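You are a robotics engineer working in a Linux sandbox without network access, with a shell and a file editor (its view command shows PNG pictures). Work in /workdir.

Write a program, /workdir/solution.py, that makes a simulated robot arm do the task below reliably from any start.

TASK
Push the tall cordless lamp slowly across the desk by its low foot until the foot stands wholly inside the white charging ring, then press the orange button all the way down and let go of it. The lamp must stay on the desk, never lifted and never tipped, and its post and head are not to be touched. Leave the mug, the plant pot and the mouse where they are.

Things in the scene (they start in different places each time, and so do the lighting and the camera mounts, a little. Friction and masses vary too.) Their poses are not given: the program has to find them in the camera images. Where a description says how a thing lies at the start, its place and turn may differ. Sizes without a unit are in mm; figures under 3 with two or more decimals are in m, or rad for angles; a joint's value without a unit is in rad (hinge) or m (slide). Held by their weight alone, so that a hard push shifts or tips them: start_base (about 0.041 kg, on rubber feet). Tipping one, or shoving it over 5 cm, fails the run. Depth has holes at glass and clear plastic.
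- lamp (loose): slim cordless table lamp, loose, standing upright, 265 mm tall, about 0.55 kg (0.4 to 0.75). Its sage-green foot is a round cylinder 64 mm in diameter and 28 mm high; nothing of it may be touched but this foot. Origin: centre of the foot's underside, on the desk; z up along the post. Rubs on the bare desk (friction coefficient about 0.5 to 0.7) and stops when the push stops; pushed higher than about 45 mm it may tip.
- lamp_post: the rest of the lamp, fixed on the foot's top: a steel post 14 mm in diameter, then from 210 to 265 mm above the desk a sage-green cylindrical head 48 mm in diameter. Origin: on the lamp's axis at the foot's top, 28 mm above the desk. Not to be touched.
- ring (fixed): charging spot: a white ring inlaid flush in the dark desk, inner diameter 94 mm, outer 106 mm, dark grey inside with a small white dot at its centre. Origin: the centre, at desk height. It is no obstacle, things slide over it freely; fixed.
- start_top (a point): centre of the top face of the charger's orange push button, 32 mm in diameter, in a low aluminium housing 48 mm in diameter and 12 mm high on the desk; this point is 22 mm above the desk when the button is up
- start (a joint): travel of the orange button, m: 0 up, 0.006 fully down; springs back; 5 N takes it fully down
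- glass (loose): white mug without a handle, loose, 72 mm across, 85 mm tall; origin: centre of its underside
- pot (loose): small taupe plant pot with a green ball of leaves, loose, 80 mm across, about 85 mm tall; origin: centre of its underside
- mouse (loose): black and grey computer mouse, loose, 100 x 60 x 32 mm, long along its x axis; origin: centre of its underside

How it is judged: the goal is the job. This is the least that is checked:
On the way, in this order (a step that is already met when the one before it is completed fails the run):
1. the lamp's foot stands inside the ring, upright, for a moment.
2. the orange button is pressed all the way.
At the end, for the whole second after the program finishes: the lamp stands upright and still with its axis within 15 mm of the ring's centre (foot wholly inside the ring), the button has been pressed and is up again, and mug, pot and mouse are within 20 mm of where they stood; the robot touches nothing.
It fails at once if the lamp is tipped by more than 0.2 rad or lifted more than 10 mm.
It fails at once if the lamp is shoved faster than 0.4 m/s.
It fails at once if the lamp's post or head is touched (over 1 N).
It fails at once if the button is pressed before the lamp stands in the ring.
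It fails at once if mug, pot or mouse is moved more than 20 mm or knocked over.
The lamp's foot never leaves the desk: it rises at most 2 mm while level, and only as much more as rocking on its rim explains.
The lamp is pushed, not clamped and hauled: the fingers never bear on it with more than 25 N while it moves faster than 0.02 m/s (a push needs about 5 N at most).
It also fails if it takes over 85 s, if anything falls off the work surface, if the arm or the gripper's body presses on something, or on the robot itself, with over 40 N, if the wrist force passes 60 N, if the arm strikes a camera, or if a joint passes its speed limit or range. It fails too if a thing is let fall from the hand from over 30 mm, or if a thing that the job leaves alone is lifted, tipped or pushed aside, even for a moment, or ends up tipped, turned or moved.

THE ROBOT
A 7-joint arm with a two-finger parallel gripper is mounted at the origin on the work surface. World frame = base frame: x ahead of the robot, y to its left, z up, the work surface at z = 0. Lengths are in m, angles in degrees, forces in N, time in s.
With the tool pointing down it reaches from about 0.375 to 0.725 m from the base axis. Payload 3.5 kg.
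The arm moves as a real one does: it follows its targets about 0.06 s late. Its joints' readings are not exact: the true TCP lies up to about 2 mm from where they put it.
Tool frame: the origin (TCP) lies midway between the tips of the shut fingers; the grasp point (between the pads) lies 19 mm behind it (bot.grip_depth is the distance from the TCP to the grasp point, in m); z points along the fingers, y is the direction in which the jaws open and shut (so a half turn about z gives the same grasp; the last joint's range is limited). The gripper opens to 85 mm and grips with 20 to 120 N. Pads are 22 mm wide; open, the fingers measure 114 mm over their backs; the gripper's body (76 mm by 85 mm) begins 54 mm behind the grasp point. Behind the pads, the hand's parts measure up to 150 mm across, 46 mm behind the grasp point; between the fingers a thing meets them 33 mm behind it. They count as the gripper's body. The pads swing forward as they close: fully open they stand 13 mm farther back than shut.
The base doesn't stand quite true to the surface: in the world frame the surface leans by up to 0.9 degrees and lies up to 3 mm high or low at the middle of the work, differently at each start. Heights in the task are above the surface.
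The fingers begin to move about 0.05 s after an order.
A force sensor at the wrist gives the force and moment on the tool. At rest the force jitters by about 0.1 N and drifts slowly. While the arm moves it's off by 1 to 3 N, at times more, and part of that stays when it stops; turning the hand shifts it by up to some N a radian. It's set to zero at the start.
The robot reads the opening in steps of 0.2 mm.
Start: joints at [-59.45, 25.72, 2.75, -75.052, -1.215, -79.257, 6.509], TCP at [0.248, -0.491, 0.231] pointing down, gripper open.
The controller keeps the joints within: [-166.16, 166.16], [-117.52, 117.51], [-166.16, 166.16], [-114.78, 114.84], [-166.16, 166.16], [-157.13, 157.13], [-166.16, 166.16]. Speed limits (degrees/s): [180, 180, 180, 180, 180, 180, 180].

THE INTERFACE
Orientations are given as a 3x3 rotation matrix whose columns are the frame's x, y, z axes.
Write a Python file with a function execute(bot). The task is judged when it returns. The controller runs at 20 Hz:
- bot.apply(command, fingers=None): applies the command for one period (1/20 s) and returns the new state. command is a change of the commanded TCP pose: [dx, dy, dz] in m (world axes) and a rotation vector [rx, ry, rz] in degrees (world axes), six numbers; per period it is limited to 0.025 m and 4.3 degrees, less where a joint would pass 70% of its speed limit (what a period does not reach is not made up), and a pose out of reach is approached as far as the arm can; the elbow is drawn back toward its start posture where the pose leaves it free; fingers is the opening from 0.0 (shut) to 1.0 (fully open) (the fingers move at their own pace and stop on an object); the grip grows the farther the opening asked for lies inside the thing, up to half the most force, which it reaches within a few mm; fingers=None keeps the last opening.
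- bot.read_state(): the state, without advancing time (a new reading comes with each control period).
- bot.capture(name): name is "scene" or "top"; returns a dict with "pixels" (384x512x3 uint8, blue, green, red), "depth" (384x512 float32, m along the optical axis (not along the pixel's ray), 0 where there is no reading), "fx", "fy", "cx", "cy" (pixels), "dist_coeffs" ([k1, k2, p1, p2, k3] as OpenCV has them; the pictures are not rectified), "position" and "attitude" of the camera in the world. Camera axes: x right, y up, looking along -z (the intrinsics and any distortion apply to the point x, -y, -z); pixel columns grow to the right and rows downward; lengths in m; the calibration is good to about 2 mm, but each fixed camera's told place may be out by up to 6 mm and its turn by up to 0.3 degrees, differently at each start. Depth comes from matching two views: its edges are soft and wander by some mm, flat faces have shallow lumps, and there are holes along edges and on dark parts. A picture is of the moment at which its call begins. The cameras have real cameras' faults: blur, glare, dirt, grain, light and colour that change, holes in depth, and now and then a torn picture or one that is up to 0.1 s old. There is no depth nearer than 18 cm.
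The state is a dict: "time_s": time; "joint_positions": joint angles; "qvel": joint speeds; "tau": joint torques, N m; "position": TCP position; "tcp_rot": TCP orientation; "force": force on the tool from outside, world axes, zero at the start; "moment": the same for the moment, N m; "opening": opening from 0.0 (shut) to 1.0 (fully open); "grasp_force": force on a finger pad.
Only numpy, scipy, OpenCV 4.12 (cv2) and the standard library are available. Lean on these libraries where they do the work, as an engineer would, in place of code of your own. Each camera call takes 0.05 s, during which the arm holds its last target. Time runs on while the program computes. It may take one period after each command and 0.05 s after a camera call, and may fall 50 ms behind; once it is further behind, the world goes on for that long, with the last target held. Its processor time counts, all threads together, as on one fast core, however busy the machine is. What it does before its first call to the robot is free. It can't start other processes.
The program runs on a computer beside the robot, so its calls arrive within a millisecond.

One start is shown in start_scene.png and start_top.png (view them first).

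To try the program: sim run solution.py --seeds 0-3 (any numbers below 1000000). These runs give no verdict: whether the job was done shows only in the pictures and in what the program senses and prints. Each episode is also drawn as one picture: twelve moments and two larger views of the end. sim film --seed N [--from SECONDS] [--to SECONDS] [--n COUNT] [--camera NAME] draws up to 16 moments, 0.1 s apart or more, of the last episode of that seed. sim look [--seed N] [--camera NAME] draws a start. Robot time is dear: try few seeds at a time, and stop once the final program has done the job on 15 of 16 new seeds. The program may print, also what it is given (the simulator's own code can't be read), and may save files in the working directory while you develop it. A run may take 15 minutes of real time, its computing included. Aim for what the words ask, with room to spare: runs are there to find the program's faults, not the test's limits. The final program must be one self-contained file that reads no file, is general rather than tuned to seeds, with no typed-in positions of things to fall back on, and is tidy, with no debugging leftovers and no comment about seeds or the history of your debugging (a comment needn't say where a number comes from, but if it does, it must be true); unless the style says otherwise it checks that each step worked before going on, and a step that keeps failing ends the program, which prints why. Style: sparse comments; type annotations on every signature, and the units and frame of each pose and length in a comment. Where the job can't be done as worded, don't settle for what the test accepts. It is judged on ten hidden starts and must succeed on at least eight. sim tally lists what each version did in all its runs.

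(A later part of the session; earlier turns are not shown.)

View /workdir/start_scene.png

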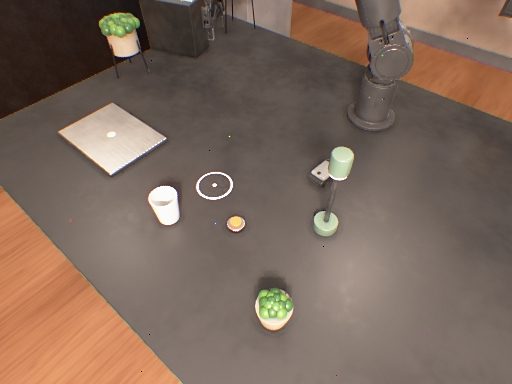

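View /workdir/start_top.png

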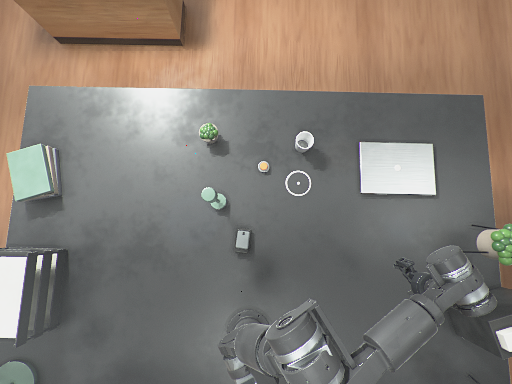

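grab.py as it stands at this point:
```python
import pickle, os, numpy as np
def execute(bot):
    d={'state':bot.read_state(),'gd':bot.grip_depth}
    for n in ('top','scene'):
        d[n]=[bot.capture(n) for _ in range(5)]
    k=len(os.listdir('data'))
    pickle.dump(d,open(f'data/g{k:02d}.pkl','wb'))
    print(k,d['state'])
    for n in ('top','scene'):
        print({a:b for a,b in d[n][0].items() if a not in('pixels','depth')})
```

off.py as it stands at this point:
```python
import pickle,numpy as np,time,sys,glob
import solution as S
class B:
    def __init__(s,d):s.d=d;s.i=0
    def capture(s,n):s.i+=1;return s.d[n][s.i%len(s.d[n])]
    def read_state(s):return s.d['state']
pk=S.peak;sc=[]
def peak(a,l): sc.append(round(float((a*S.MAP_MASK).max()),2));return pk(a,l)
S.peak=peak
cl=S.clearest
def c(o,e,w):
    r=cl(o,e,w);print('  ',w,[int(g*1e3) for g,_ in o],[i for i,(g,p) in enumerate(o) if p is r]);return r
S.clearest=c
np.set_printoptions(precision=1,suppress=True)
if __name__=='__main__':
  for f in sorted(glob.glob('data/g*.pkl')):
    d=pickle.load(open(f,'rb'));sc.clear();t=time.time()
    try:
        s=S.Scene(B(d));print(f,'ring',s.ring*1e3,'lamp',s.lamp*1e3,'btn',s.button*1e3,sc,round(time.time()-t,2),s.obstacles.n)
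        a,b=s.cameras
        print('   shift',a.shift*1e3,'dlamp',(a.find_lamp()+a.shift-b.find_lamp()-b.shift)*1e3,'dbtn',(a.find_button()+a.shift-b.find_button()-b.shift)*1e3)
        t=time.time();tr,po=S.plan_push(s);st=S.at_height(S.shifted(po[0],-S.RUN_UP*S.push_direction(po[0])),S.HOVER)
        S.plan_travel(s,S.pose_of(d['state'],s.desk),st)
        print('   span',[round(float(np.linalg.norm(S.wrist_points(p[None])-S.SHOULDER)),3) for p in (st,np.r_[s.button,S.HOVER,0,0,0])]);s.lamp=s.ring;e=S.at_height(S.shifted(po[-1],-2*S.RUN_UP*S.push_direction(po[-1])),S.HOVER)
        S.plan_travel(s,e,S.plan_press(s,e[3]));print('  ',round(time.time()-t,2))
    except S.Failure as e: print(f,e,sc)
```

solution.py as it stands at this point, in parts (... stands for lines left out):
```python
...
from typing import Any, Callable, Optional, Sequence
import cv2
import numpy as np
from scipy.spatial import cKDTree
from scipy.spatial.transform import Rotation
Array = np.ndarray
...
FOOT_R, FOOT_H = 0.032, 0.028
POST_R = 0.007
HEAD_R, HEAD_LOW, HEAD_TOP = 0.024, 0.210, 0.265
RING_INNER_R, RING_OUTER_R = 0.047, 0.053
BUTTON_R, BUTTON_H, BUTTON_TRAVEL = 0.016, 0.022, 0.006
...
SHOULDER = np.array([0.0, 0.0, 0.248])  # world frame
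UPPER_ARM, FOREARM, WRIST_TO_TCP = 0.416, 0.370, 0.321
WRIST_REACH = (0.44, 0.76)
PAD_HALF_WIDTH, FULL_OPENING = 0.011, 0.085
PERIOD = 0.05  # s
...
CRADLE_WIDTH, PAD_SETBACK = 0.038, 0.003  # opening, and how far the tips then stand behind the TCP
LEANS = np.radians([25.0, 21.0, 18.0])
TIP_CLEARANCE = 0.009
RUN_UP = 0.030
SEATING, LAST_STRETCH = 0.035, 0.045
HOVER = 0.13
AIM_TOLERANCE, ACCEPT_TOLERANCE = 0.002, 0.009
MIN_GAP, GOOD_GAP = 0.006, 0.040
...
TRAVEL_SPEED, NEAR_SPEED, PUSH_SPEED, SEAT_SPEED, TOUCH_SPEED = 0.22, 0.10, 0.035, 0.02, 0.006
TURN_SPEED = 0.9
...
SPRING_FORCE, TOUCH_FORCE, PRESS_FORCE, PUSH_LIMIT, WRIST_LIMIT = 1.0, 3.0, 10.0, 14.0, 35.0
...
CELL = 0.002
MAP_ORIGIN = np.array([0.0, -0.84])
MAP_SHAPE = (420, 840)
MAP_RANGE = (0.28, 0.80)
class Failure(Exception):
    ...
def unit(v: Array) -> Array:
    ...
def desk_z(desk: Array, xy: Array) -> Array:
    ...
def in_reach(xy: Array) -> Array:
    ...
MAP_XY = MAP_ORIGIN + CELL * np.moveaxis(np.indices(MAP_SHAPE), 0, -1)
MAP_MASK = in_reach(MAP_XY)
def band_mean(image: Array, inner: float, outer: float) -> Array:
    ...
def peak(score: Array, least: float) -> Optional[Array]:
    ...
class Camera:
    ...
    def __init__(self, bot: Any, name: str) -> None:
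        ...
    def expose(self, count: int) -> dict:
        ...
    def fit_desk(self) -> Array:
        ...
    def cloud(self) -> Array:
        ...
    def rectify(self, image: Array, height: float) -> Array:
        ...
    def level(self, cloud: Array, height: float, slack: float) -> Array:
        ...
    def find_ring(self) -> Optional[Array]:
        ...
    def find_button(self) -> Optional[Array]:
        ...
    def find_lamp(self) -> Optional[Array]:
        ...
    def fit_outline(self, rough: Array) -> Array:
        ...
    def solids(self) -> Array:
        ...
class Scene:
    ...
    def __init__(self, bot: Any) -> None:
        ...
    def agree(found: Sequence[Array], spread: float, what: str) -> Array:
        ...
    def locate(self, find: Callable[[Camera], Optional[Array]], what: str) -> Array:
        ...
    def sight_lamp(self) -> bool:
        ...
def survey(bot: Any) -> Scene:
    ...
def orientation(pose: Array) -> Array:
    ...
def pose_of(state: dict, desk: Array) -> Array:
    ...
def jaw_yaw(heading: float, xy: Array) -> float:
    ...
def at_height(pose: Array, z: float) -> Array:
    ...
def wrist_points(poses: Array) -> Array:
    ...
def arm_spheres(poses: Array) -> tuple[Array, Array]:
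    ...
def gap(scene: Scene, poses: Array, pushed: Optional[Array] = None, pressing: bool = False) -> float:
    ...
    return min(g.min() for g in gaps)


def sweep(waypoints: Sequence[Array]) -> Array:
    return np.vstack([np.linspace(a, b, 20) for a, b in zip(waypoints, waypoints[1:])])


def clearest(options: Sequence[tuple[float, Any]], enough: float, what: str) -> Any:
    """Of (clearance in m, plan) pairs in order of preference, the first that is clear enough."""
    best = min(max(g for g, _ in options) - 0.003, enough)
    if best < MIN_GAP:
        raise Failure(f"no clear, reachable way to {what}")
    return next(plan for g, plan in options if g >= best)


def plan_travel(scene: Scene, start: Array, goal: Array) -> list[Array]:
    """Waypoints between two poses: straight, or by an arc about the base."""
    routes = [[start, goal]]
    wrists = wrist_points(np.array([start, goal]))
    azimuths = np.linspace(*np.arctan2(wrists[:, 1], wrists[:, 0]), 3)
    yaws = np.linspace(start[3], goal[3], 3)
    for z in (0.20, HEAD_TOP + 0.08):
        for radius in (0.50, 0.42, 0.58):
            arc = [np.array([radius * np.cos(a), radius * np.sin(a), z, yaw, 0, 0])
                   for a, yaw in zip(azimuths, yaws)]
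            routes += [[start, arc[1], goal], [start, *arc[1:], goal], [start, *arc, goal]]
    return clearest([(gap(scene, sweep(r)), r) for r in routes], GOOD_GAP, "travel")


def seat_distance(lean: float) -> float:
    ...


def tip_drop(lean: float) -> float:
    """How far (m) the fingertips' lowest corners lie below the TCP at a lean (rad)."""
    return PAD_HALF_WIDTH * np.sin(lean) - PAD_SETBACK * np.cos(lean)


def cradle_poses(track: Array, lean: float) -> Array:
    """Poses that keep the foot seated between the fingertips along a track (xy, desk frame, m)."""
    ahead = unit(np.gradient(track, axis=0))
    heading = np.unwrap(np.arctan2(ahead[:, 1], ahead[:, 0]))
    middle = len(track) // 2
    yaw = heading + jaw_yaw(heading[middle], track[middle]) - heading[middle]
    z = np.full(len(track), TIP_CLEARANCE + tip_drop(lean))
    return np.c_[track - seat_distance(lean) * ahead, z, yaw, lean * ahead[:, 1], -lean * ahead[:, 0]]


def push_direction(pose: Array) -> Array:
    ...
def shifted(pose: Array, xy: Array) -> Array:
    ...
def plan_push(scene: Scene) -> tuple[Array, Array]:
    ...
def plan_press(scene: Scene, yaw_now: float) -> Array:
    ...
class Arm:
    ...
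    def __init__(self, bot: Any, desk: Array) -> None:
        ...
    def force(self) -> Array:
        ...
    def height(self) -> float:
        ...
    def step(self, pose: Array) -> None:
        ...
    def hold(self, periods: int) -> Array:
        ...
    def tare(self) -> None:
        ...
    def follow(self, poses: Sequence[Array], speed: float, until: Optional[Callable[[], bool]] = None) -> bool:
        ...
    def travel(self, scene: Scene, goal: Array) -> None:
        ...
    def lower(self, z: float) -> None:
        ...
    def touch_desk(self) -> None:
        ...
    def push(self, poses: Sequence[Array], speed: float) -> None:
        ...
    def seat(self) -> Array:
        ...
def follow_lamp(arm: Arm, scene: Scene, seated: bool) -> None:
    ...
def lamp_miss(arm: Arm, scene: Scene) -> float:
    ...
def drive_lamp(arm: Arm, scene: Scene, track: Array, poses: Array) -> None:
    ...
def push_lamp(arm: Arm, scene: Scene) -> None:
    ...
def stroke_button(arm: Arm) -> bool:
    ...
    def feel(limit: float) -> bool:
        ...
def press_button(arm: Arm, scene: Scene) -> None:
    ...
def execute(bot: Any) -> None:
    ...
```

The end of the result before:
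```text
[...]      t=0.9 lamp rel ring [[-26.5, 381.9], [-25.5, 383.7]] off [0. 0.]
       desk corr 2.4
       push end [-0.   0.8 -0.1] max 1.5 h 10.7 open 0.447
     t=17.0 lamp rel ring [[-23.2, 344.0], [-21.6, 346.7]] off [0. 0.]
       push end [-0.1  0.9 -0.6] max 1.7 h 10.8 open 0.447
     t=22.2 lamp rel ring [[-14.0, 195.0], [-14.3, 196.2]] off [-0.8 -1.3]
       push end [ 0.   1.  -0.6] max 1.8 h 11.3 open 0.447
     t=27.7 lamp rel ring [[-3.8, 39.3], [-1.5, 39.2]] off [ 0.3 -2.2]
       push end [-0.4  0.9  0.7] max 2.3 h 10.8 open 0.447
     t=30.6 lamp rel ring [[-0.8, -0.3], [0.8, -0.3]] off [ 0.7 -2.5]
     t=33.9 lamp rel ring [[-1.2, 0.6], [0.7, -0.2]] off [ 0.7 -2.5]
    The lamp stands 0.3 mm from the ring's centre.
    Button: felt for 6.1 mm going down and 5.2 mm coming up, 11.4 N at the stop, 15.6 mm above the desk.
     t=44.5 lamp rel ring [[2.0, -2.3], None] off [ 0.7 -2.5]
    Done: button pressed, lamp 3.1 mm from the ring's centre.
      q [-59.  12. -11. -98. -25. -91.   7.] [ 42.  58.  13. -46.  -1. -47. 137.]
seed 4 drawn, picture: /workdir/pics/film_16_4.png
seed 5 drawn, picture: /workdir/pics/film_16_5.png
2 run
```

```bash
cd /workdir; sim film --seed 5 --from 18.5 --to 19.3 --n 9 --camera scene; ls -t pics | head -1
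cp dbg.py f3.py; cat >> f3.py <<'E'
_st=Arm.step;_L=[]
def step(self,p):
    _st(self,p);_L.append((self.state['time_s'],*(self.state['position']*1e3),*self.force))
Arm.step=step
_pu=Arm.push;_k=[]
def drive_lamp(arm,scene,track,poses):
    _L.clear();arm.push(poses[:8],SEAT_SPEED)
    c=scene.cameras[1];shots=[];n=[0]
    def snap():
        n[0]+=1
        if n[0]%7==0:shots.append(arm.bot.capture('scene')['pixels'])
        return False
    arm.follow(poses[8:22],PUSH_SPEED)
    arm.follow(poses[22:40],PUSH_SPEED,snap);arm.hold(10);shots.append(arm.bot.capture('scene')['pixels'])
    arm.follow([shifted(arm.pose,-.04*push_direction(arm.pose))],PUSH_SPEED);arm.hold(5)
    arm.follow([shifted(arm.pose,.035*push_direction(arm.pose))],PUSH_SPEED);arm.hold(5)
    import pickle;pickle.dump((_L,shots,{k:v for k,v in c.__dict__.items() if k!='bot'}),open('data/rock.pk','wb'));raise SystemError
E
sim run f3.py --seeds 5 | head -3; python3 - <<'E'
import pickle,numpy as np,solution as S,cv2
L,shots,d=pickle.load(open('/workdir/data/rock.pk','rb'))
np.set_printoptions(suppress=True,precision=1,linewidth=150)
L=np.array(L);print(np.array([L[i:i+6].mean(0) for i in range(0,len(L),6)]))
E
```

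```text
picture: /workdir/pics/part_0_5.png
part_0_5.png
seed 5: stopped at 27.78 s: the program stopped with an error, or used up its computing time (27.78 s, 0.48 s of it while the program computed)
  peaks (forces smoothed over 0.04 s; joint_speed as a share of its limit): {'wrist_N': 4.56, 'joint_speed': 0.25}
  printed:
[[ 12.7 550.7 286.5  16.7  -0.   -0.   -0. ]
 [ 13.  550.7 282.4  16.5  -0.1   0.1   0. ]
 [ 13.3 551.2 275.6  16.2  -0.1   0.2  -0.2]
 [ 13.6 551.7 269.5  16.1  -0.1   0.1   0. ]
 [ 13.9 552.1 263.5  16.    0.1   0.    0.2]
 [ 14.2 552.4 257.7  15.9  -0.1   0.6   0.1]
 [ 14.5 552.8 252.   15.8  -0.1   1.1   0.2]
 [ 14.8 553.2 245.8  15.7  -0.1   1.    0.3]
 [ 15.1 553.7 239.8  15.7  -0.2   1.3   0.1]
 [ 15.4 554.1 233.8  15.6  -0.2   1.2  -0.2]
 [ 15.7 554.5 227.9  15.5  -0.2   1.   -0.3]
 [ 16.  554.9 221.9  15.5  -0.2   1.1   0. ]
 [ 16.3 555.3 216.   15.4  -0.1   1.   -0.1]
 [ 16.6 555.5 212.   15.3   0.2   0.9  -0.1]
 [ 16.9 555.5 211.5  15.3   0.2   1.1   0.1]
 [ 17.2 555.8 206.9  15.2   0.1   1.2   0.3]
 [ 17.5 556.5 196.9  15.1  -0.2   1.1   0.2]
 [ 17.8 557.2 186.6  15.   -0.2   1.1  -0.5]
 [ 18.1 558.  176.3  14.9   0.1   1.   -0.1]
 [ 18.4 558.7 166.   14.8  -0.1   1.   -0.2]
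 [ 18.7 559.4 155.7  14.7  -0.    0.9  -0.4]
 [ 19.  560.1 145.4  14.5  -0.2   1.1  -0.3]
 [ 19.3 560.8 135.2  14.4  -0.1   1.2  -0.4]
 [ 19.6 561.4 125.3  14.3   0.1   1.   -0.4]
 [ 19.9 561.8 120.5  14.2   0.1   1.   -0.2]
 [ 20.2 562.2 114.4  14.1  -0.1   1.   -0.3]
 [ 20.5 562.9 103.9  14.   -0.    1.1  -0.3]
 [ 20.9 563.6  93.5  13.9  -0.1   0.7  -0.3]
 [ 21.2 564.3  83.2  13.8   0.3   1.1   0.1]
 [ 21.6 565.   72.7  13.6  -0.1   1.1  -0.1]
 [ 21.9 565.7  62.2  13.5   0.1   1.1  -0.2]
 [ 22.2 566.4  51.7  13.4  -0.    1.5  -0.4]
 [ 22.6 567.1  41.3  13.3  -0.2   1.1  -0.2]
 [ 22.9 567.9  30.8  13.1  -0.2   1.1  -0.5]
 [ 23.3 568.6  20.3  13.   -0.4   1.   -0.4]
 [ 23.6 569.3  10.2  12.9  -0.7   1.   -0.6]
 [ 24.  569.6   4.3  12.8  -0.2   0.8  -0.5]
 [ 24.3 569.7   3.9  12.8  -0.2   0.7  -0.5]
 [ 24.6 569.6   4.1  12.8  -0.1   0.4  -0.4]
 [ 24.9 569.1   9.9  13.9  -0.   -0.2   0.2]
 [ 25.2 568.8  22.   14.1   0.2  -0.3   0.3]
 [ 25.5 567.8  32.7  13.4   0.   -0.    0.2]
 [ 25.8 567.1  41.7  13.3  -0.    0.    0.2]
 [ 26.1 567.   43.9  13.3   0.   -0.1   0.1]
 [ 26.4 567.2  43.   13.1   0.    0.1  -0. ]
 [ 26.7 567.3  34.   11.8  -0.2   0.3  -0. ]
 [ 27.  568.2  23.1  12.6   0.1   0.1   0.2]
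 [ 27.3 569.   13.4  12.9  -0.1   0.2   0.1]
 [ 27.6 569.3   9.1  12.9  -0.1   0.1   0.2]
 [ 27.8 569.3   8.9  12.9  -0.1   0.1  -0. ]]
```

```bash
cd /workdir; python3 - <<'E'
import pickle,numpy as np,solution as S,cv2
from solution import *
L,shots,d=pickle.load(open('/workdir/data/rock.pk','rb'))
c=Camera.__new__(Camera);c.__dict__.update(d)
def fit(px,rough,parts,span):
    trials=rough+.001*np.mgrid[-span[0]:span[0]+1,-span[1]:span[1]+1].reshape(2,-1).T
    away=rough-c.origin[:2];a=np.arctan2(away[1],away[0])+np.linspace(-np.pi/2,np.pi/2,24);f=np.c_[np.cos(a),np.sin(a)];sc=0
    for h,r,sg in parts:
        p=c.rectify(px,h);i,o=(cv2.remap(p,((trials[:,None]+q*sg*f-MAP_ORIGIN)/CELL)[...,::-1].astype(np.float32),None,1) for q in(r-CELL,r+CELL))
        g=lambda x:2*x[...,1]-x[...,0]-x[...,2]+.3*x[...,1]
        sc=sc+np.clip(g(i)-g(o),0,40).sum(1)
    return trials[sc.argmax()]
for px in shots:
    h=fit(px,np.array([.565,.03]),[(.265,.024,1)],(15,90));f=fit(px,h,[(.028,.032,1),(0,.032,-1)],(20,20));print((h*1e3).round(),'head-foot mm',((h-f)*1e3).round())
E
```

View /workdir/pics/part_0_5.png

```text
[567.  84.] head-foot mm [3. 2.]
[567.  71.] head-foot mm [2. 1.]
[568.  59.] head-foot mm [2. 3.]
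[570.  46.] head-foot mm [4. 2.]
[570.  34.] head-foot mm [3. 2.]
[570.  22.] head-foot mm [1. 2.]
[571.   9.] head-foot mm [2. 0.]
[573.  -1.] head-foot mm [3. 2.]
[573. -14.] head-foot mm [3. 3.]
[574. -26.] head-foot mm [3. 2.]
[574. -28.] head-foot mm [3. 4.]
```

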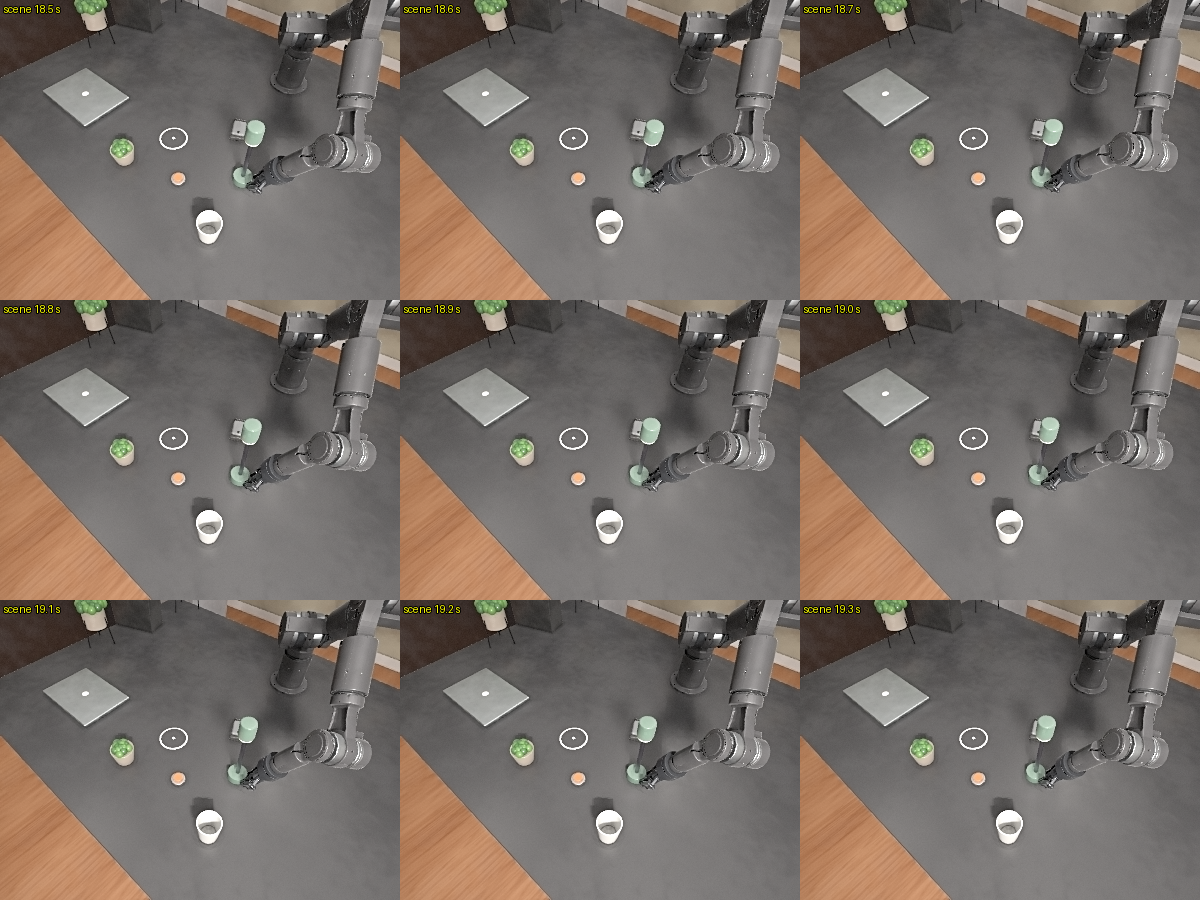

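```bash
cd /workdir; sed -n '1,60p;205,265p;400,620p' solution.py; awk 'length>118' solution.py; sim run solution.py --seeds 100-103
```

```text
"""Push the lamp into the charging ring by its foot, then press the button.

The hand leans away from the post and seats the round foot between two half-open
fingertips. The last stretch is steered by what the cameras see of lamp and ring.

Lengths are in m, angles in rad, forces in N. "Desk frame": world x and y, with z the
height above the desk. A pose is [x, y, z, yaw, lean_x, lean_y]: the TCP in the desk
frame, the heading of the tool's x axis, and the rotation vector (world axes) that
leans the tool from straight down.
"""
from typing import Any, Callable, Optional, Sequence

import cv2
import numpy as np
from scipy.spatial import cKDTree
from scipy.spatial.transform import Rotation

Array = np.ndarray

# Things: radii and heights above the desk, m.
FOOT_R, FOOT_H = 0.032, 0.028
POST_R = 0.007
HEAD_R, HEAD_LOW, HEAD_TOP = 0.024, 0.210, 0.265
RING_INNER_R, RING_OUTER_R = 0.047, 0.053
BUTTON_R, BUTTON_H, BUTTON_TRAVEL = 0.016, 0.022, 0.006

# Robot: link lengths and the usable shoulder-to-wrist distance, m.
SHOULDER = np.array([0.0, 0.0, 0.248])  # world frame
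UPPER_ARM, FOREARM, WRIST_TO_TCP = 0.416, 0.370, 0.321
WRIST_REACH = (0.44, 0.76)
PAD_HALF_WIDTH, FULL_OPENING = 0.011, 0.085
PERIOD = 0.05  # s

# Pushing: m along the desk, or above it.
CRADLE_WIDTH, PAD_SETBACK = 0.038, 0.003  # opening, and how far the tips then stand behind the TCP
LEANS = np.radians([25.0, 21.0, 18.0])
TIP_CLEARANCE = 0.009
RUN_UP = 0.030
SEATING, LAST_STRETCH = 0.035, 0.045
HOVER = 0.13
AIM_TOLERANCE, ACCEPT_TOLERANCE = 0.002, 0.009
MIN_GAP, GOOD_GAP = 0.006, 0.040

# Speeds: m/s, and rad/s for turning.
TRAVEL_SPEED, NEAR_SPEED, PUSH_SPEED, SEAT_SPEED, TOUCH_SPEED = 0.22, 0.10, 0.035, 0.02, 0.006
TURN_SPEED = 0.9

# Forces, N.
SPRING_FORCE, TOUCH_FORCE, PRESS_FORCE, PUSH_LIMIT, WRIST_LIMIT = 1.0, 3.0, 10.0, 14.0, 35.0

# Search map over the arm's reach: desk frame, m; rows run along x.
CELL = 0.002
MAP_ORIGIN = np.array([0.0, -0.84])
MAP_SHAPE = (420, 840)
MAP_RANGE = (0.28, 0.80)


class Failure(Exception):
    """A step that cannot be completed."""

        """Points (shared desk frame, m) on whatever stands on the desk, smeared edges left out."""
        cloud = self.cloud()
        step = cv2.morphologyEx(np.nan_to_num(self.depth), cv2.MORPH_GRADIENT, np.ones((3, 3), np.uint8))
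        solid = ((cloud[..., 2] > 0.010) & (step < 0.03)).astype(np.uint8)
        solid = cv2.morphologyEx(solid, cv2.MORPH_OPEN, np.ones((2, 2), np.uint8), borderValue=0)
        points = cloud[(solid > 0) & (cloud[..., 2] > 0.008)]
        return points + np.r_[self.shift, 0.0]


class Scene:
    """Ring, button, lamp (xy) and obstacle points (xyz), all in the shared desk frame, m."""

    def __init__(self, bot: Any) -> None:
        cameras = [Camera(bot, name) for name in ("top", "scene")]
        # The cameras' told heights are less sure than the base's, so only their slopes are used.
        slope = np.mean([c.desk[:2] for c in cameras], axis=0)
        rings = {c: ring for c in cameras if (ring := c.find_ring()) is not None}
        if not rings:
            raise Failure("the ring was not found")
        self.cameras = list(rings)
        self.ring = self.agree(list(rings.values()), 0.035, "ring")
        for camera, ring in rings.items():
            camera.shift = self.ring - ring
        self.button = self.locate(Camera.find_button, "button")
        self.lamp = self.locate(Camera.find_lamp, "lamp")
        self.desk = np.r_[slope, -slope @ (self.ring + self.lamp) / 2]
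        self.offset = np.zeros(2)  # m, from the cameras' xy to the robot's

        points = np.vstack([c.solids() for c in cameras])
        points = points[(points[:, 2] < 0.30) & (np.linalg.norm(points[:, :2], axis=1) > 0.2)]
        points = points[np.linalg.norm(points[:, :2] - self.lamp, axis=1) > FOOT_R + 0.018]
        centres, radii = arm_spheres(pose_of(bot.read_state(), self.desk)[None])
        on_arm = (np.linalg.norm(points[:, None] - centres[0], axis=2) < radii + 0.06).any(axis=1)
        points = np.unique(np.round(points[~on_arm] / 0.004), axis=0) * 0.004
        self.obstacles = cKDTree(points)
        self.around_button = cKDTree(points[np.linalg.norm(points[:, :2] - self.button, axis=1) > 0.04])

    @staticmethod
    def agree(found: Sequence[Array], spread: float, what: str) -> Array:
        """Mean of the sightings (xy, m), which must lie within spread (m) of each other."""
        if not found:
            raise Failure(f"the {what} was not found")
        if np.linalg.norm(found[0] - found[-1]) > spread:
            raise Failure(f"the cameras disagree about the {what}")
        return np.mean(found, axis=0)

    def locate(self, find: Callable[[Camera], Optional[Array]], what: str) -> Array:
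        found = [xy + c.shift for c in self.cameras if (xy := find(c)) is not None]
        return self.agree(found, 0.015, what)

    def sight_lamp(self) -> bool:
        """Measure the lamp anew; False if it is hidden or the cameras disagree."""
        for _ in range(2):
            for camera in self.cameras:
                camera.expose(3)
            try:
                self.lamp = self.locate(Camera.find_lamp, "lamp")
                return True
            except Failure:
                continue
        return False
    yaw = heading + jaw_yaw(heading[middle], track[middle]) - heading[middle]
    z = np.full(len(track), TIP_CLEARANCE + tip_drop(lean))
    return np.c_[track - seat_distance(lean) * ahead, z, yaw, lean * ahead[:, 1], -lean * ahead[:, 0]]


def push_direction(pose: Array) -> Array:
    """Unit xy vector (desk frame) along which a leaning hand pushes."""
    return unit(np.array([-pose[5], pose[4]]))


def shifted(pose: Array, xy: Array) -> Array:
    """The pose moved by xy (desk frame, m)."""
    return pose + np.r_[xy, 0, 0, 0, 0]


def plan_push(scene: Scene) -> tuple[Array, Array]:
    """The lamp's track (xy, desk frame, m) to the ring, bowed if need be, and the hand's poses."""
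    way = scene.ring - scene.lamp
    u = np.linspace(0, 1, 60)[:, None]
    options = []
    for lean in LEANS:
        for bow in (0.0, 0.04, -0.04, 0.08, -0.08, 0.14, -0.14):
            track = scene.lamp + scene.offset + u * way + 4 * bow * u * (1 - u) * [-way[1], way[0]]
            poses = cradle_poses(track, lean)
            start = shifted(poses[0], -RUN_UP * push_direction(poses[0]))
            entry = gap(scene, sweep([at_height(start, HOVER), start]))
            options.append((min(entry, gap(scene, poses, track)), (track, poses)))
    return clearest(options, 0.016, "push the lamp")


def plan_press(scene: Scene, yaw_now: float) -> Array:
    """The pose above the button whose jaws keep clearest of the things around it."""
    xy = scene.button + scene.offset
    yaws = sorted((jaw_yaw(h, xy) for h in np.radians(range(0, 180, 15))), key=lambda y: abs(y - yaw_now))
    poses = [np.r_[xy, z, yaw, 0, 0] for z in (HOVER, HOVER / 2) for yaw in yaws]
    options = [(gap(scene, sweep([p, at_height(p, BUTTON_H - BUTTON_TRAVEL)]), pressing=True), p) for p in poses]
    return clearest(options, GOOD_GAP, "reach the button")


# ---------------------------------------------------------------- moving


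class Arm:
    """Sends poses to the robot and watches the wrist force."""

    def __init__(self, bot: Any, desk: Array) -> None:
        self.bot, self.desk = bot, desk.copy()
        self.state = bot.read_state()
        self.pose = self.home = pose_of(self.state, desk)
        self.sent = self.state["position"], self.state["tcp_rot"]  # world frame, m
        self.fingers = 1.0
        self.zero = np.zeros(3)

    @property
    def force(self) -> Array:
        """Force since the last tare, world axes, N."""
        return self.state["force"] - self.zero

    @property
    def height(self) -> float:
        """Measured TCP height above the desk, m."""
        return float(self.state["position"][2] - desk_z(self.desk, self.state["position"][:2]))

    def step(self, pose: Array) -> None:
        position = np.r_[pose[:2], pose[2] + desk_z(self.desk, pose[:2])]
        axes = orientation(pose)
        turn = Rotation.from_matrix(axes @ self.sent[1].T).as_rotvec(degrees=True)
        self.state = self.bot.apply(np.r_[position - self.sent[0], turn], self.fingers)
        self.pose, self.sent = pose, (position, axes)
        if np.linalg.norm(self.state["force"]) > WRIST_LIMIT:
            raise Failure("the hand ran into something")

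    def hold(self, periods: int) -> Array:
        """Stay put; returns the mean force read in the later half, world axes, N."""
        forces = []
        for _ in range(periods):
            self.step(self.pose)
            forces.append(self.state["force"])
        return np.mean(forces[periods // 2:], axis=0)

    def tare(self) -> None:
        self.zero = self.hold(6)

    def follow(self, poses: Sequence[Array], speed: float, until: Optional[Callable[[], bool]] = None) -> bool:
        """Move through the poses at speed (m/s), easing in and out; True if stopped by until."""
        path = np.vstack([self.pose, poses])
        legs = np.diff(path, axis=0)
        times = np.r_[0, np.cumsum(np.maximum(
            np.linalg.norm(legs[:, :3], axis=1) / speed, np.linalg.norm(legs[:, 3:], axis=1) / TURN_SPEED))]
        pace = np.convolve(np.ones(int(times[-1] / PERIOD) + 1), np.ones(7))
        for t in np.cumsum(pace) / pace.sum() * times[-1]:
            self.step(np.array([np.interp(t, times, column) for column in path.T]))
            if until is not None and until():
                return True
        return False

    def travel(self, scene: Scene, goal: Array) -> None:
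        """Go to a pose through free space and take up any error left in the command."""
        for waypoint in plan_travel(scene, self.pose, goal)[1:]:
            self.follow([waypoint], TRAVEL_SPEED)
        self.hold(12)
        self.sent = self.state["position"], self.state["tcp_rot"]
        if np.linalg.norm(self.state["position"][:2] - goal[:2]) > 0.02 or abs(self.height - goal[2]) > 0.02:
            raise Failure("the arm did not arrive where it was sent")
        self.hold(3)
        if abs(self.state["opening"] - self.fingers) > 0.05:
            raise Failure("the fingers did not reach their opening")

    def lower(self, z: float) -> None:
        """Descend through free space to z (m) above the desk."""
        above = self.pose
        self.tare()
        if self.follow([at_height(above, z)], NEAR_SPEED, lambda: self.force[2] > 2 * TOUCH_FORCE):
            self.follow([above], NEAR_SPEED)
            raise Failure("the hand met something on its way down")

    def touch_desk(self) -> None:
        """Correct the desk's height by feeling for it with the leaning fingertips."""
        expected = tip_drop(np.linalg.norm(self.pose[4:]))
        self.lower(expected + 0.012)
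        self.tare()
        if not self.follow([at_height(self.pose, expected - 0.012)], TOUCH_SPEED,
                           lambda: self.force[2] > TOUCH_FORCE):
            raise Failure("the desk was not felt where it should be")
        error = self.height - expected
        self.desk[2] += error
        self.pose = at_height(self.pose, self.pose[2] - error)

    def push(self, poses: Sequence[Array], speed: float) -> None:
        """Push through the poses at speed (m/s), unless more resists than a sliding lamp."""
        if self.follow(poses, speed, lambda: np.linalg.norm(self.force) > PUSH_LIMIT):
            raise Failure("the push was blocked")
        self.hold(5)

    def seat(self) -> Array:
        """Where the axis of a foot seated between the fingertips is now, xy, world frame, m."""
        lean = np.linalg.norm(self.pose[4:])
        return self.state["position"][:2] + seat_distance(lean) * push_direction(self.pose)


# ---------------------------------------------------------------- the job


def follow_lamp(arm: Arm, scene: Scene, seated: bool) -> None:
    """Update the lamp's place during a push: by sight, or from the hand while it is hidden."""
    if not scene.sight_lamp():
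        scene.lamp = arm.seat() - scene.offset
    elif np.linalg.norm(arm.seat() - scene.lamp - scene.offset) > 0.022:
        raise Failure("the foot is not seated between the fingers")
    elif seated:
        scene.offset = arm.seat() - scene.lamp


def lamp_miss(arm: Arm, scene: Scene) -> float:
    """Distance (m) from the lamp's axis to the ring's centre; the arm makes way if it hides them."""
    arm.hold(3)
    if not scene.sight_lamp():
        arm.travel(scene, arm.home)
        if not scene.sight_lamp():
            raise Failure("the lamp cannot be seen")
    return float(np.linalg.norm(scene.ring - scene.lamp))


def drive_lamp(arm: Arm, scene: Scene, track: Array, poses: Array) -> None:
    """Push the lamp along its track (xy, desk frame, m), then by sight to the ring's centre."""
    gone = np.r_[0, np.cumsum(np.linalg.norm(np.diff(track, axis=0), axis=1))]
    last = int(np.searchsorted(gone, gone[-1] - LAST_STRETCH))
    first = min(int(np.searchsorted(gone, SEATING)), last)
    planned, done, correction = scene.offset, 0, np.zeros(2)
    for stop in sorted({first, (first + last) // 2, last}):
        blend = np.linspace(correction, scene.offset - planned, stop + 1 - done)
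        arm.push([shifted(p, c) for p, c in zip(poses[done:], blend)], PUSH_SPEED if done else SEAT_SPEED)
        follow_lamp(arm, scene, seated=gone[stop] >= SEATING)
        done, correction = stop, blend[-1]

    ahead = push_direction(arm.pose)
    aside = np.array([-ahead[1], ahead[0]])
    for _ in range(3):
        way = scene.ring - scene.lamp
        advance = way @ ahead
        if advance < AIM_TOLERANCE:
            return
        # The cradle only holds the foot while the push stays near its own direction.
        drift = np.clip(way @ aside, -0.4 * advance, 0.4 * advance)
        arm.push([shifted(arm.pose, advance * ahead + drift * aside)], SEAT_SPEED)
        follow_lamp(arm, scene, seated=False)


def push_lamp(arm: Arm, scene: Scene) -> None:
    for _ in range(3):
        track, poses = plan_push(scene)
        start = shifted(poses[0], -RUN_UP * push_direction(poses[0]))
        arm.fingers = CRADLE_WIDTH / FULL_OPENING
        arm.travel(scene, at_height(start, HOVER))
        arm.touch_desk()
        arm.follow([start], SEAT_SPEED)
        arm.tare()
        try:
            drive_lamp(arm, scene, track, poses)
        except Failure as why:
            print(f"Backing off: {why}.")

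        back = -RUN_UP * push_direction(arm.pose)
        arm.follow([shifted(arm.pose, back)], PUSH_SPEED)
        arm.follow([at_height(shifted(arm.pose, back), HOVER)], NEAR_SPEED)
        miss = lamp_miss(arm, scene)
        print(f"The lamp stands {1000 * miss:.1f} mm from the ring's centre.")
        if miss < ACCEPT_TOLERANCE:
            return
    raise Failure("three pushes did not bring the lamp into the ring")


def stroke_button(arm: Arm) -> bool:
    """Press down and come back up; True if the stop was felt, and the spring both ways."""
    above, clear = arm.pose, BUTTON_H + 0.010
    arm.lower(clear)
    arm.tare()
    sprung = []  # TCP heights above the desk (m) at which the button pushed back

    def feel(limit: float) -> bool:
        """Note whether the button pushes back; True once it does so with over limit (N)."""
seed 100: ran (2.28 s, 0.48 s of it while the program computed)
  peaks (forces smoothed over 0.04 s; joint_speed as a share of its limit): {'wrist_N': 0.01, 'joint_speed': 0.0}
  printed:
    Stopped: no clear, reachable way to push the lamp.
seed 101: ran (43.08 s, 1.08 s of it while the program computed)
  peaks (forces smoothed over 0.04 s; joint_speed as a share of its limit): {'wrist_N': 10.67, 'joint_speed': 0.16}
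  printed:
    The lamp stands 0.9 mm from the ring's centre.
    Button: felt for 6.1 mm going down and 5.0 mm coming up, 10.5 N at the stop, 16.9 mm above the desk.
    Done: button pressed, lamp 1.2 mm from the ring's centre.
seed 102: ran (44.28 s, 1.13 s of it while the program computed)
  peaks (forces smoothed over 0.04 s; joint_speed as a share of its limit): {'wrist_N': 11.38, 'joint_speed': 0.23}
  printed:
    The lamp stands 0.2 mm from the ring's centre.
    Button: felt for 6.1 mm going down and 6.1 mm coming up, 10.7 N at the stop, 16.2 mm above the desk.
    Done: button pressed, lamp 0.2 mm from the ring's centre.
seed 103: ran (45.28 s, 1.08 s of it while the program computed)
  peaks (forces smoothed over 0.04 s; joint_speed as a share of its limit): {'wrist_N': 11.33, 'joint_speed': 0.34}
  printed:
    The lamp stands 0.6 mm from the ring's centre.
    Button: felt for 6.2 mm going down and 4.8 mm coming up, 10.7 N at the stop, 16.3 mm above the desk.
    Done: button pressed, lamp 1.1 mm from the ring's centre.
seed 101 drawn, picture: /workdir/pics/film_21_101.png
seed 102 drawn, picture: /workdir/pics/film_21_102.png
seed 103 drawn, picture: /workdir/pics/film_21_103.png
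4 run
```

```bash
cd /workdir; sim run grab.py --seeds 100 | head -4 | cut -c1-60; ls data; cat > v9.py <<'E'
from off import *
import off,cv2
f=sorted(glob.glob('data/g*.pkl'))[-1];d=pickle.load(open(f,'rb'));s=S.Scene(B(d));print(s.ring*1e3,s.lamp*1e3,s.button*1e3)
S.clearest=lambda o,e,w:(print([int(g*1e3) for g,_ in o]),o[0][1])[1]
tr,po=S.plan_push(s);st=S.at_height(S.shifted(po[0],-S.RUN_UP*S.push_direction(po[0])),S.HOVER)
print('span',np.linalg.norm(S.wrist_points(np.array([st,po[0]]))-S.SHOULDER,axis=1)*1e3)
im=s.cameras[0].rectify(s.cameras[0].pixels,0).astype(np.uint8)
for p in s.obstacles.data:
    i,j=((p[:2]-S.MAP_ORIGIN)/S.CELL).astype(int)
    if 0<=i<420 and 0<=j<840: im[i,j]=(0,0,255)
for p in tr: cv2.circle(im,tuple(((p-S.MAP_ORIGIN)/S.CELL).astype(int)[::-1].tolist()),1,(0,255,255))
cv2.imwrite('/tmp/a.png',cv2.resize(im[::-1,::-1],None,fx=1.6,fy=1.6))
E
python3 v9.py
```

View /tmp/a.png

```text
seed 100: ran (1.8 s)
  peaks (forces smoothed over 0.04 s; joint_speed as a share
  printed:
    10 {'time_s': 0.0, 'joint_positions': array([-59.5645302
g00.pkl
g01.pkl
g02.pkl
g03.pkl
g04.pkl
g05.pkl
g06.pkl
g07.pkl
g10.pkl
probe.pk
rock.pk
[ 583.7 -183. ] [586.6 154.1] [643.3 -53.5]
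[0, -9, 4, -21, -7, -29, -1000, 0, -9, 4, -21, -5, -29, -1000, 0, -9, 5, -21, -3, -29, -4]
span [708.2 673.7]
```

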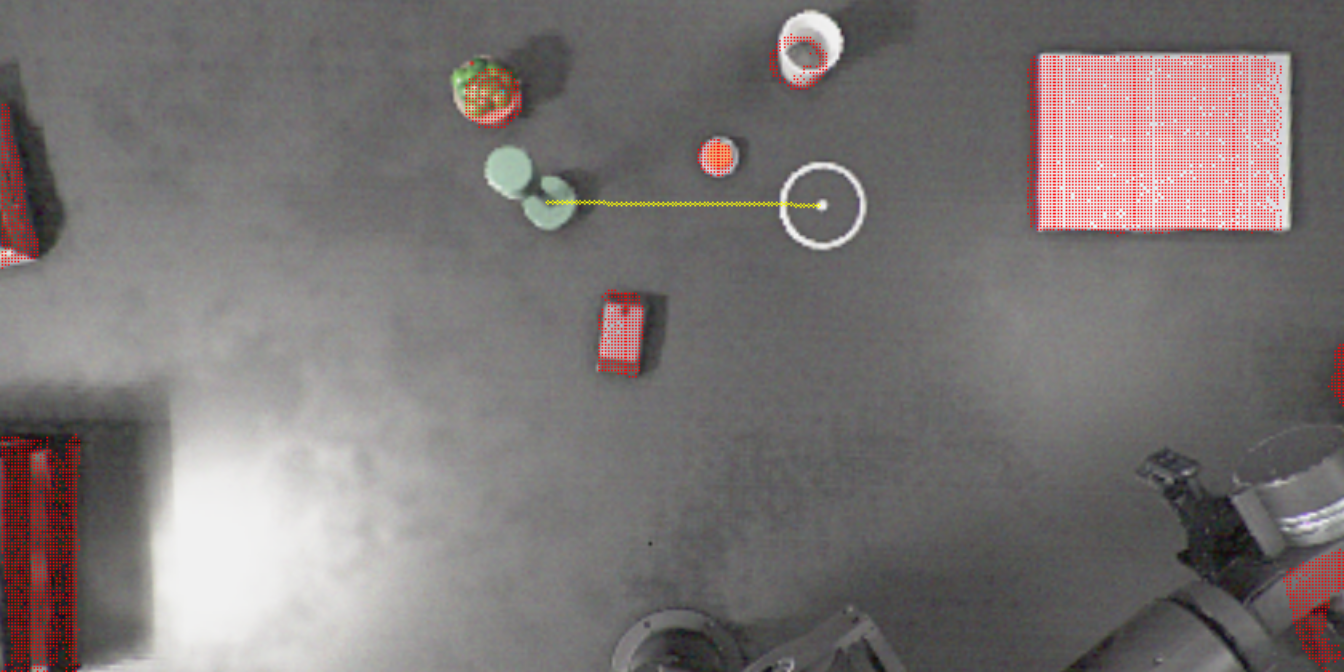

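```bash
cd /workdir; sim look --seed 200 --camera top; for s in $(seq 201 229); do sim look --seed $s --camera top >/dev/null; done; ls pics | head -50; python3 - <<'E'
import cv2,glob,numpy as np
fs=sorted(glob.glob('/workdir/pics/look*'));ims=[cv2.imread(f) for f in fs];print(ims[0].shape,len(ims))
ims=[cv2.resize(i,(512,384))[105:265,150:380] for i in ims][:30]
cv2.imwrite('/tmp/a.png',cv2.resize(np.vstack([np.hstack(ims[i:i+5]) for i in range(0,30,5)]),None,fx=1.4,fy=1.4))
E
```

View /tmp/a.png

```text
picture: /workdir/pics/look_2.png
film_11_1.png
film_11_2.png
film_12_7.png
film_13_3.png
film_14_3.png
film_16_4.png
film_16_5.png
film_17_5.png
film_21_101.png
film_21_102.png
film_21_103.png
film_9_0.png
look_10.png
look_11.png
look_12.png
look_13.png
look_14.png
look_15.png
look_16.png
look_17.png
look_18.png
look_19.png
look_2.png
look_20.png
look_21.png
look_22.png
look_23.png
look_24.png
look_25.png
look_26.png
look_27.png
look_28.png
look_29.png
look_3.png
look_30.png
look_31.png
look_4.png
look_5.png
look_6.png
look_7.png
look_8.png
look_9.png
part_0_5.png
(384, 512, 3) 30
```

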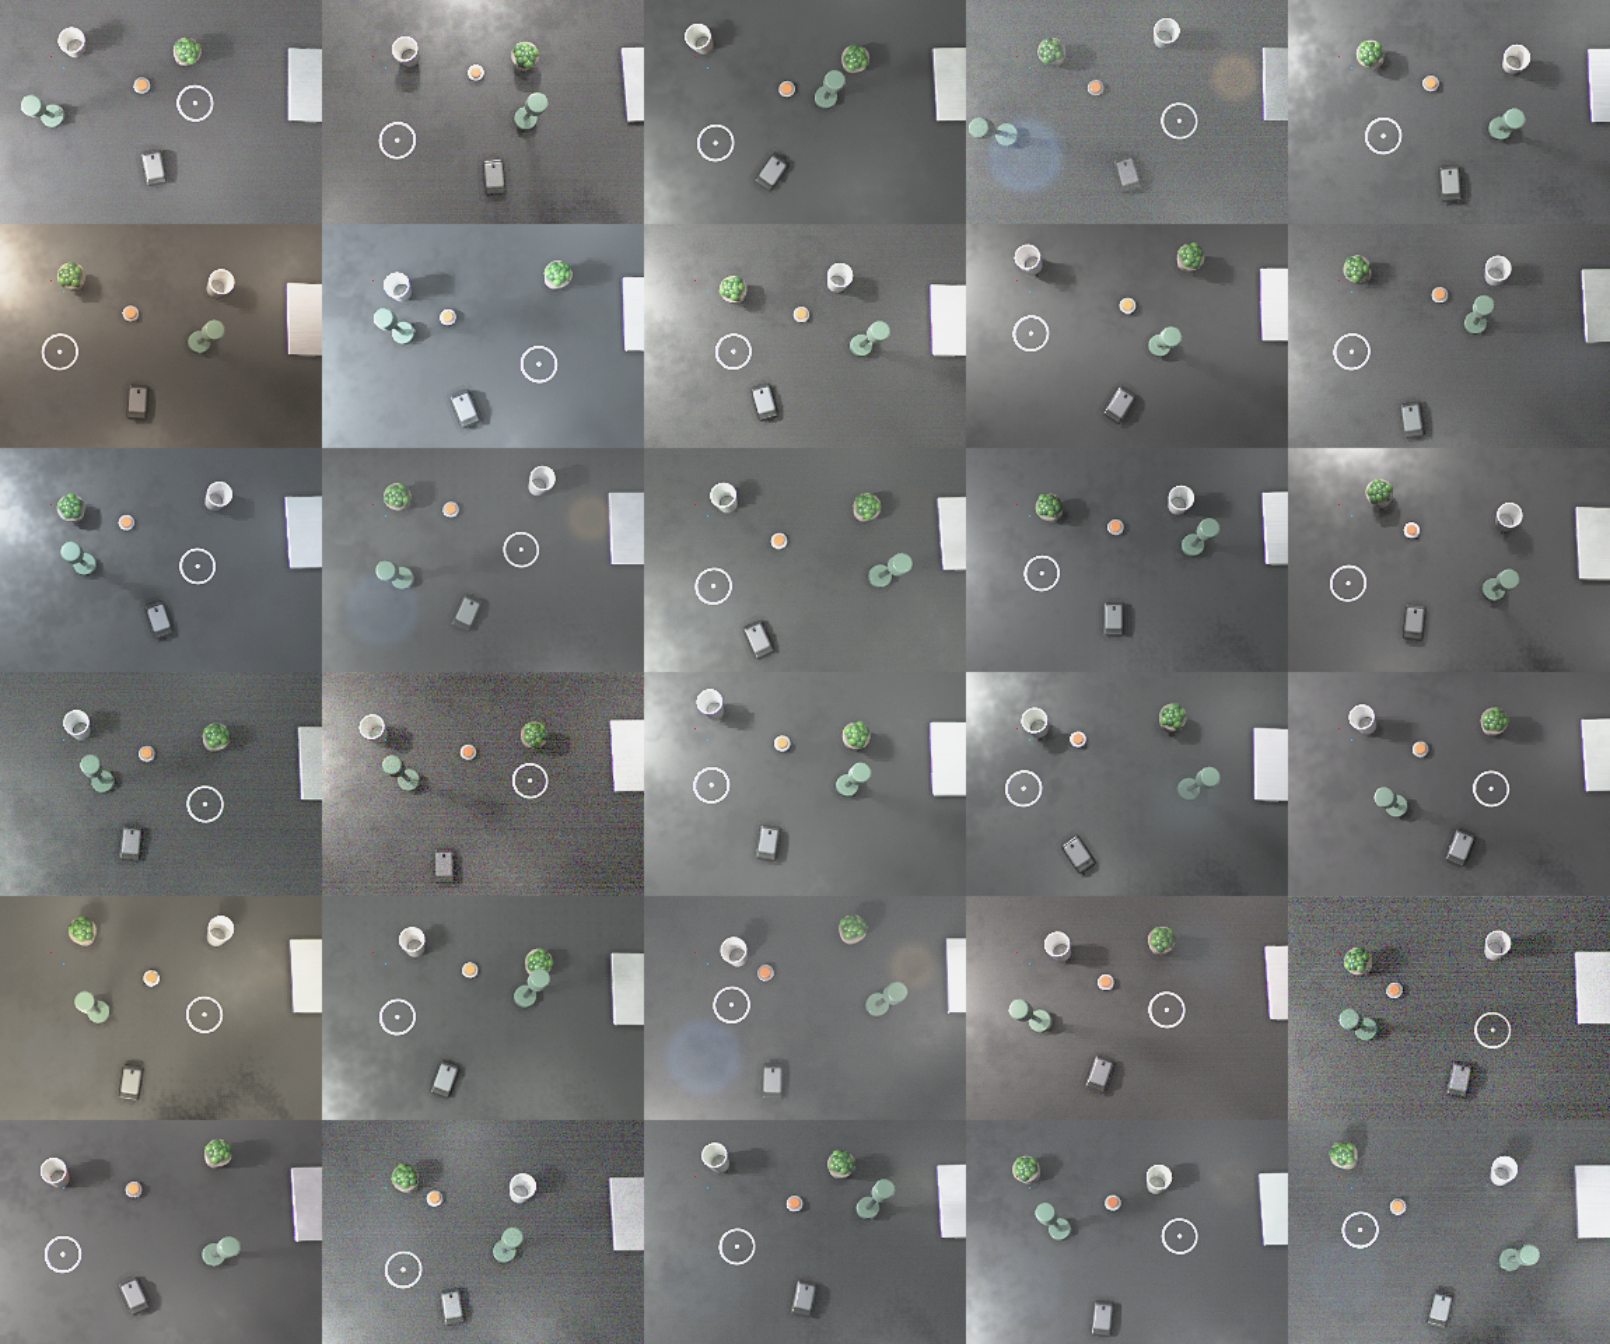

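```bash
cd /workdir; python3 - <<'E'
s=open('solution.py').read()
def rep(a,b):
    global s
    assert a in s,a
    s=s.replace(a,b)
rep("from typing import Any, Callable, Optional, Sequence","from itertools import product\nfrom typing import Any, Callable, Iterable, Optional, Sequence")
rep("from scipy.spatial import cKDTree","from scipy.interpolate import BPoly\nfrom scipy.spatial import cKDTree")
rep("LEANS = np.radians([25.0, 21.0, 18.0])","LEANS = np.radians([25.0, 20.0])\nSKEW = np.radians(15.0)  # how far the hand may face off the direction of travel")
rep("MIN_GAP, GOOD_GAP = 0.006, 0.040","MIN_GAP, PUSH_GAP, GOOD_GAP = 0.005, 0.018, 0.035")
a=s.index("def clearest");b=s.index("def plan_travel")
s=s[:a]+'''def clearest(options: Iterable[tuple[float, Any]], enough: float, what: str) -> Any:
    """Of (clearance in m, plan) pairs, the first with enough (m), or else the first of the clearest."""
    tried = []
    for clearance, plan in options:
        if clearance >= enough:
            return plan
        tried.append((clearance, plan))
    best = max(clearance for clearance, _ in tried)
    if best < MIN_GAP:
        raise Failure(f"no clear, reachable way to {what}")
    return next(plan for clearance, plan in tried if clearance >= best - 0.001)


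'''+s[b:]
rep('clearest([(gap(scene, sweep(r)), r) for r in routes]','clearest(((gap(scene, sweep(r)), r) for r in routes)')
a=s.index("def cradle_poses");b=s.index("    middle = len")
s=s[:a]+'''def cradle_poses(track: Array, lean: float, skew: float) -> Array:
    """Poses that keep the foot seated between the fingertips along a track (xy, desk frame, m).

    The hand starts turned by skew (rad) from the track and lines up with it on the way.
    """
    tangent = np.gradient(track, axis=0)
    heading = np.unwrap(np.arctan2(tangent[:, 1], tangent[:, 0])) + np.linspace(skew, 0, len(track))
    ahead = np.c_[np.cos(heading), np.sin(heading)]
'''+s[b:]
a=s.index("def plan_push");b=s.index("def plan_press")
s=s[:a]+'''def run_up_pose(pose: Array) -> Array:
    """The pose drawn back from the foot by the run-up."""
    return shifted(pose, -RUN_UP * push_direction(pose))


def plan_push(scene: Scene) -> tuple[Array, Array]:
    """The straightest clear track of the lamp to the ring (xy, desk frame, m), and the hand's poses."""
    way = scene.ring - scene.lamp
    u = np.linspace(0, 1, 50)

    def option(lean: float, skew: float, *bends: float) -> tuple[float, tuple[Array, Array]]:
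        """A Bezier track whose inner control points lie aside by bends (shares of its length)."""
        aside = BPoly(np.r_[0, bends, 0][:, None], [0, 1])(u)
        track = scene.lamp + scene.offset + np.outer(u, way) + np.outer(aside, [-way[1], way[0]])
        poses = cradle_poses(track, lean, skew)
        start, end = run_up_pose(poses[0]), run_up_pose(poses[-1])
        entry = gap(scene, np.linspace(at_height(start, HOVER), start, 10))
        way_out = np.linspace(end, at_height(run_up_pose(end), HOVER), 10)
        rest = gap(scene, np.vstack([poses, way_out]), np.vstack([track, track[[-1] * 10]]))
        return min(entry, rest), (track, poses)

    ends, middles = (0, 0.05, -0.05, 0.10, -0.10), (0, 0.1, -0.1, 0.2, -0.2, 0.3, -0.3)
    shapes = sorted(product(LEANS, (0, SKEW, -SKEW), ends, middles, ends),
                    key=lambda s: 2 * (LEANS[0] - s[0]) + 0.5 * abs(s[1]) + np.abs(s[2:]).sum())
    return clearest((option(*shape) for shape in shapes), PUSH_GAP, "push the lamp")


'''+s[b:]
rep("start = shifted(poses[0], -RUN_UP * push_direction(poses[0]))\n        arm.f","start = run_up_pose(poses[0])\n        arm.f")
rep('''        back = -RUN_UP * push_direction(arm.pose)
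        arm.follow([shifted(arm.pose, back)], PUSH_SPEED)
        arm.follow([at_height(shifted(arm.pose, back), HOVER)], NEAR_SPEED)''','''        arm.follow([run_up_pose(arm.pose)], PUSH_SPEED)
        arm.follow([at_height(run_up_pose(arm.pose), HOVER)], NEAR_SPEED)''')
open('solution.py','w').write(s)
E
cat > syn.py <<'E'
import numpy as np,time,pickle,types,sys
import solution as S
from off import B
import off
from scipy.spatial import cKDTree
S.peak=off.pk;res=[]
def cl(o,e,w):
    seen=[]
    def g():
        for x in o: seen.append(x);yield x
    r=off.cl(g(),e,w);res.append([int(a*1e3) for a,p in seen if p is r][0]);res.append(len(seen));return r
S.clearest=cl
d=pickle.load(open('data/g10.pkl','rb'));real=S.Scene(B(d));home=S.pose_of(d['state'],real.desk)
P=real.obstacles.data;clutter=P[(abs(P[:,1])>.4)]
def cyl(c,r,z0,z1):
    a=np.linspace(0,6.28,50);return np.array([[c[0]+q*np.cos(t),c[1]+q*np.sin(t),z] for t in a for q,z in [(r,z) for z in np.arange(z0,z1+.001,.005)]+[(q,z1) for q in np.arange(0,r,.008)]])
def run(s):
    res.clear();t=time.time()
    try:
        tr,po=S.plan_push(s);S.plan_travel(s,home,S.at_height(S.run_up_pose(po[0]),S.HOVER))
        s.lamp=s.ring;e=S.at_height(S.run_up_pose(S.run_up_pose(po[-1])),S.HOVER);S.plan_travel(s,e,S.plan_press(s,e[3]));ok='ok'
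    except S.Failure as x: ok=str(x)
    return ok,list(res),round(time.time()-t,1)
print('seed100',run(real))
rng=np.random.default_rng(0);U=rng.uniform;n=0;G=[]
while n<150:
    sg=rng.choice([-1,1]);lamp=np.array([U(.45,.62),sg*U(.12,.28)]);ring=np.array([U(.48,.61),-sg*U(.12,.25)]);b=np.array([U(.63,.72),U(-.08,.08)])
    m=np.array([U(.70,.82),U(.1,.28)]);p=np.array([U(.70,.82),-U(.1,.28)]);mo=np.array([U(.33,.43),U(-.1,.1)]);th=U(-.5,.5)
    N=np.linalg.norm;line=np.linspace(lamp,ring,50)
    g=np.mgrid[-.05:.051:.005,-.03:.031:.005].reshape(2,-1).T;mp=np.c_[g@[[np.cos(th),np.sin(th)],[-np.sin(th),np.cos(th)]]+mo,np.where(abs(g[:,0])<.035,.032,.022)]
    if N(lamp)>.65 or N(lamp-ring)<.3 or min(N(x-y) for x in(m,p) for y in(lamp,ring))<.11 or min(N(b-m),N(b-p))<.09 or N(line-b,axis=1).min()<.056 or N(b-ring)<.12 or N(b-lamp)<.11 or cKDTree(mp[:,:2]).query(line)[0].min()<.035:continue
    n+=1;o=np.vstack([clutter,cyl(m,.038,.01,.085),cyl(p,.04,.01,.085),mp]);s=types.SimpleNamespace(lamp=lamp,ring=ring,button=b,offset=np.zeros(2),obstacles=cKDTree(np.vstack([o,cyl(b,.024,.012,.012),cyl(b,.016,.012,.022)])),around_button=cKDTree(o))
    r=run(s);G.append(r)
    if r[0]!='ok' or min(r[1][::2])<16:print(r,'lamp',lamp.round(3)*1e3,'ring',ring*1e3,'b',b*1e3,'near',int(1e3*min(N(lamp-m),N(lamp-p))))
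print(sum(g[0]=='ok' for g in G),'straight',sum(g[1][1:2]==[1] for g in G))
E
python3 syn.py
```

```text
seed100 ('ok', [18, 46, 38, 3, 57, 1, 61, 1], 0.2)
150 straight 117
```

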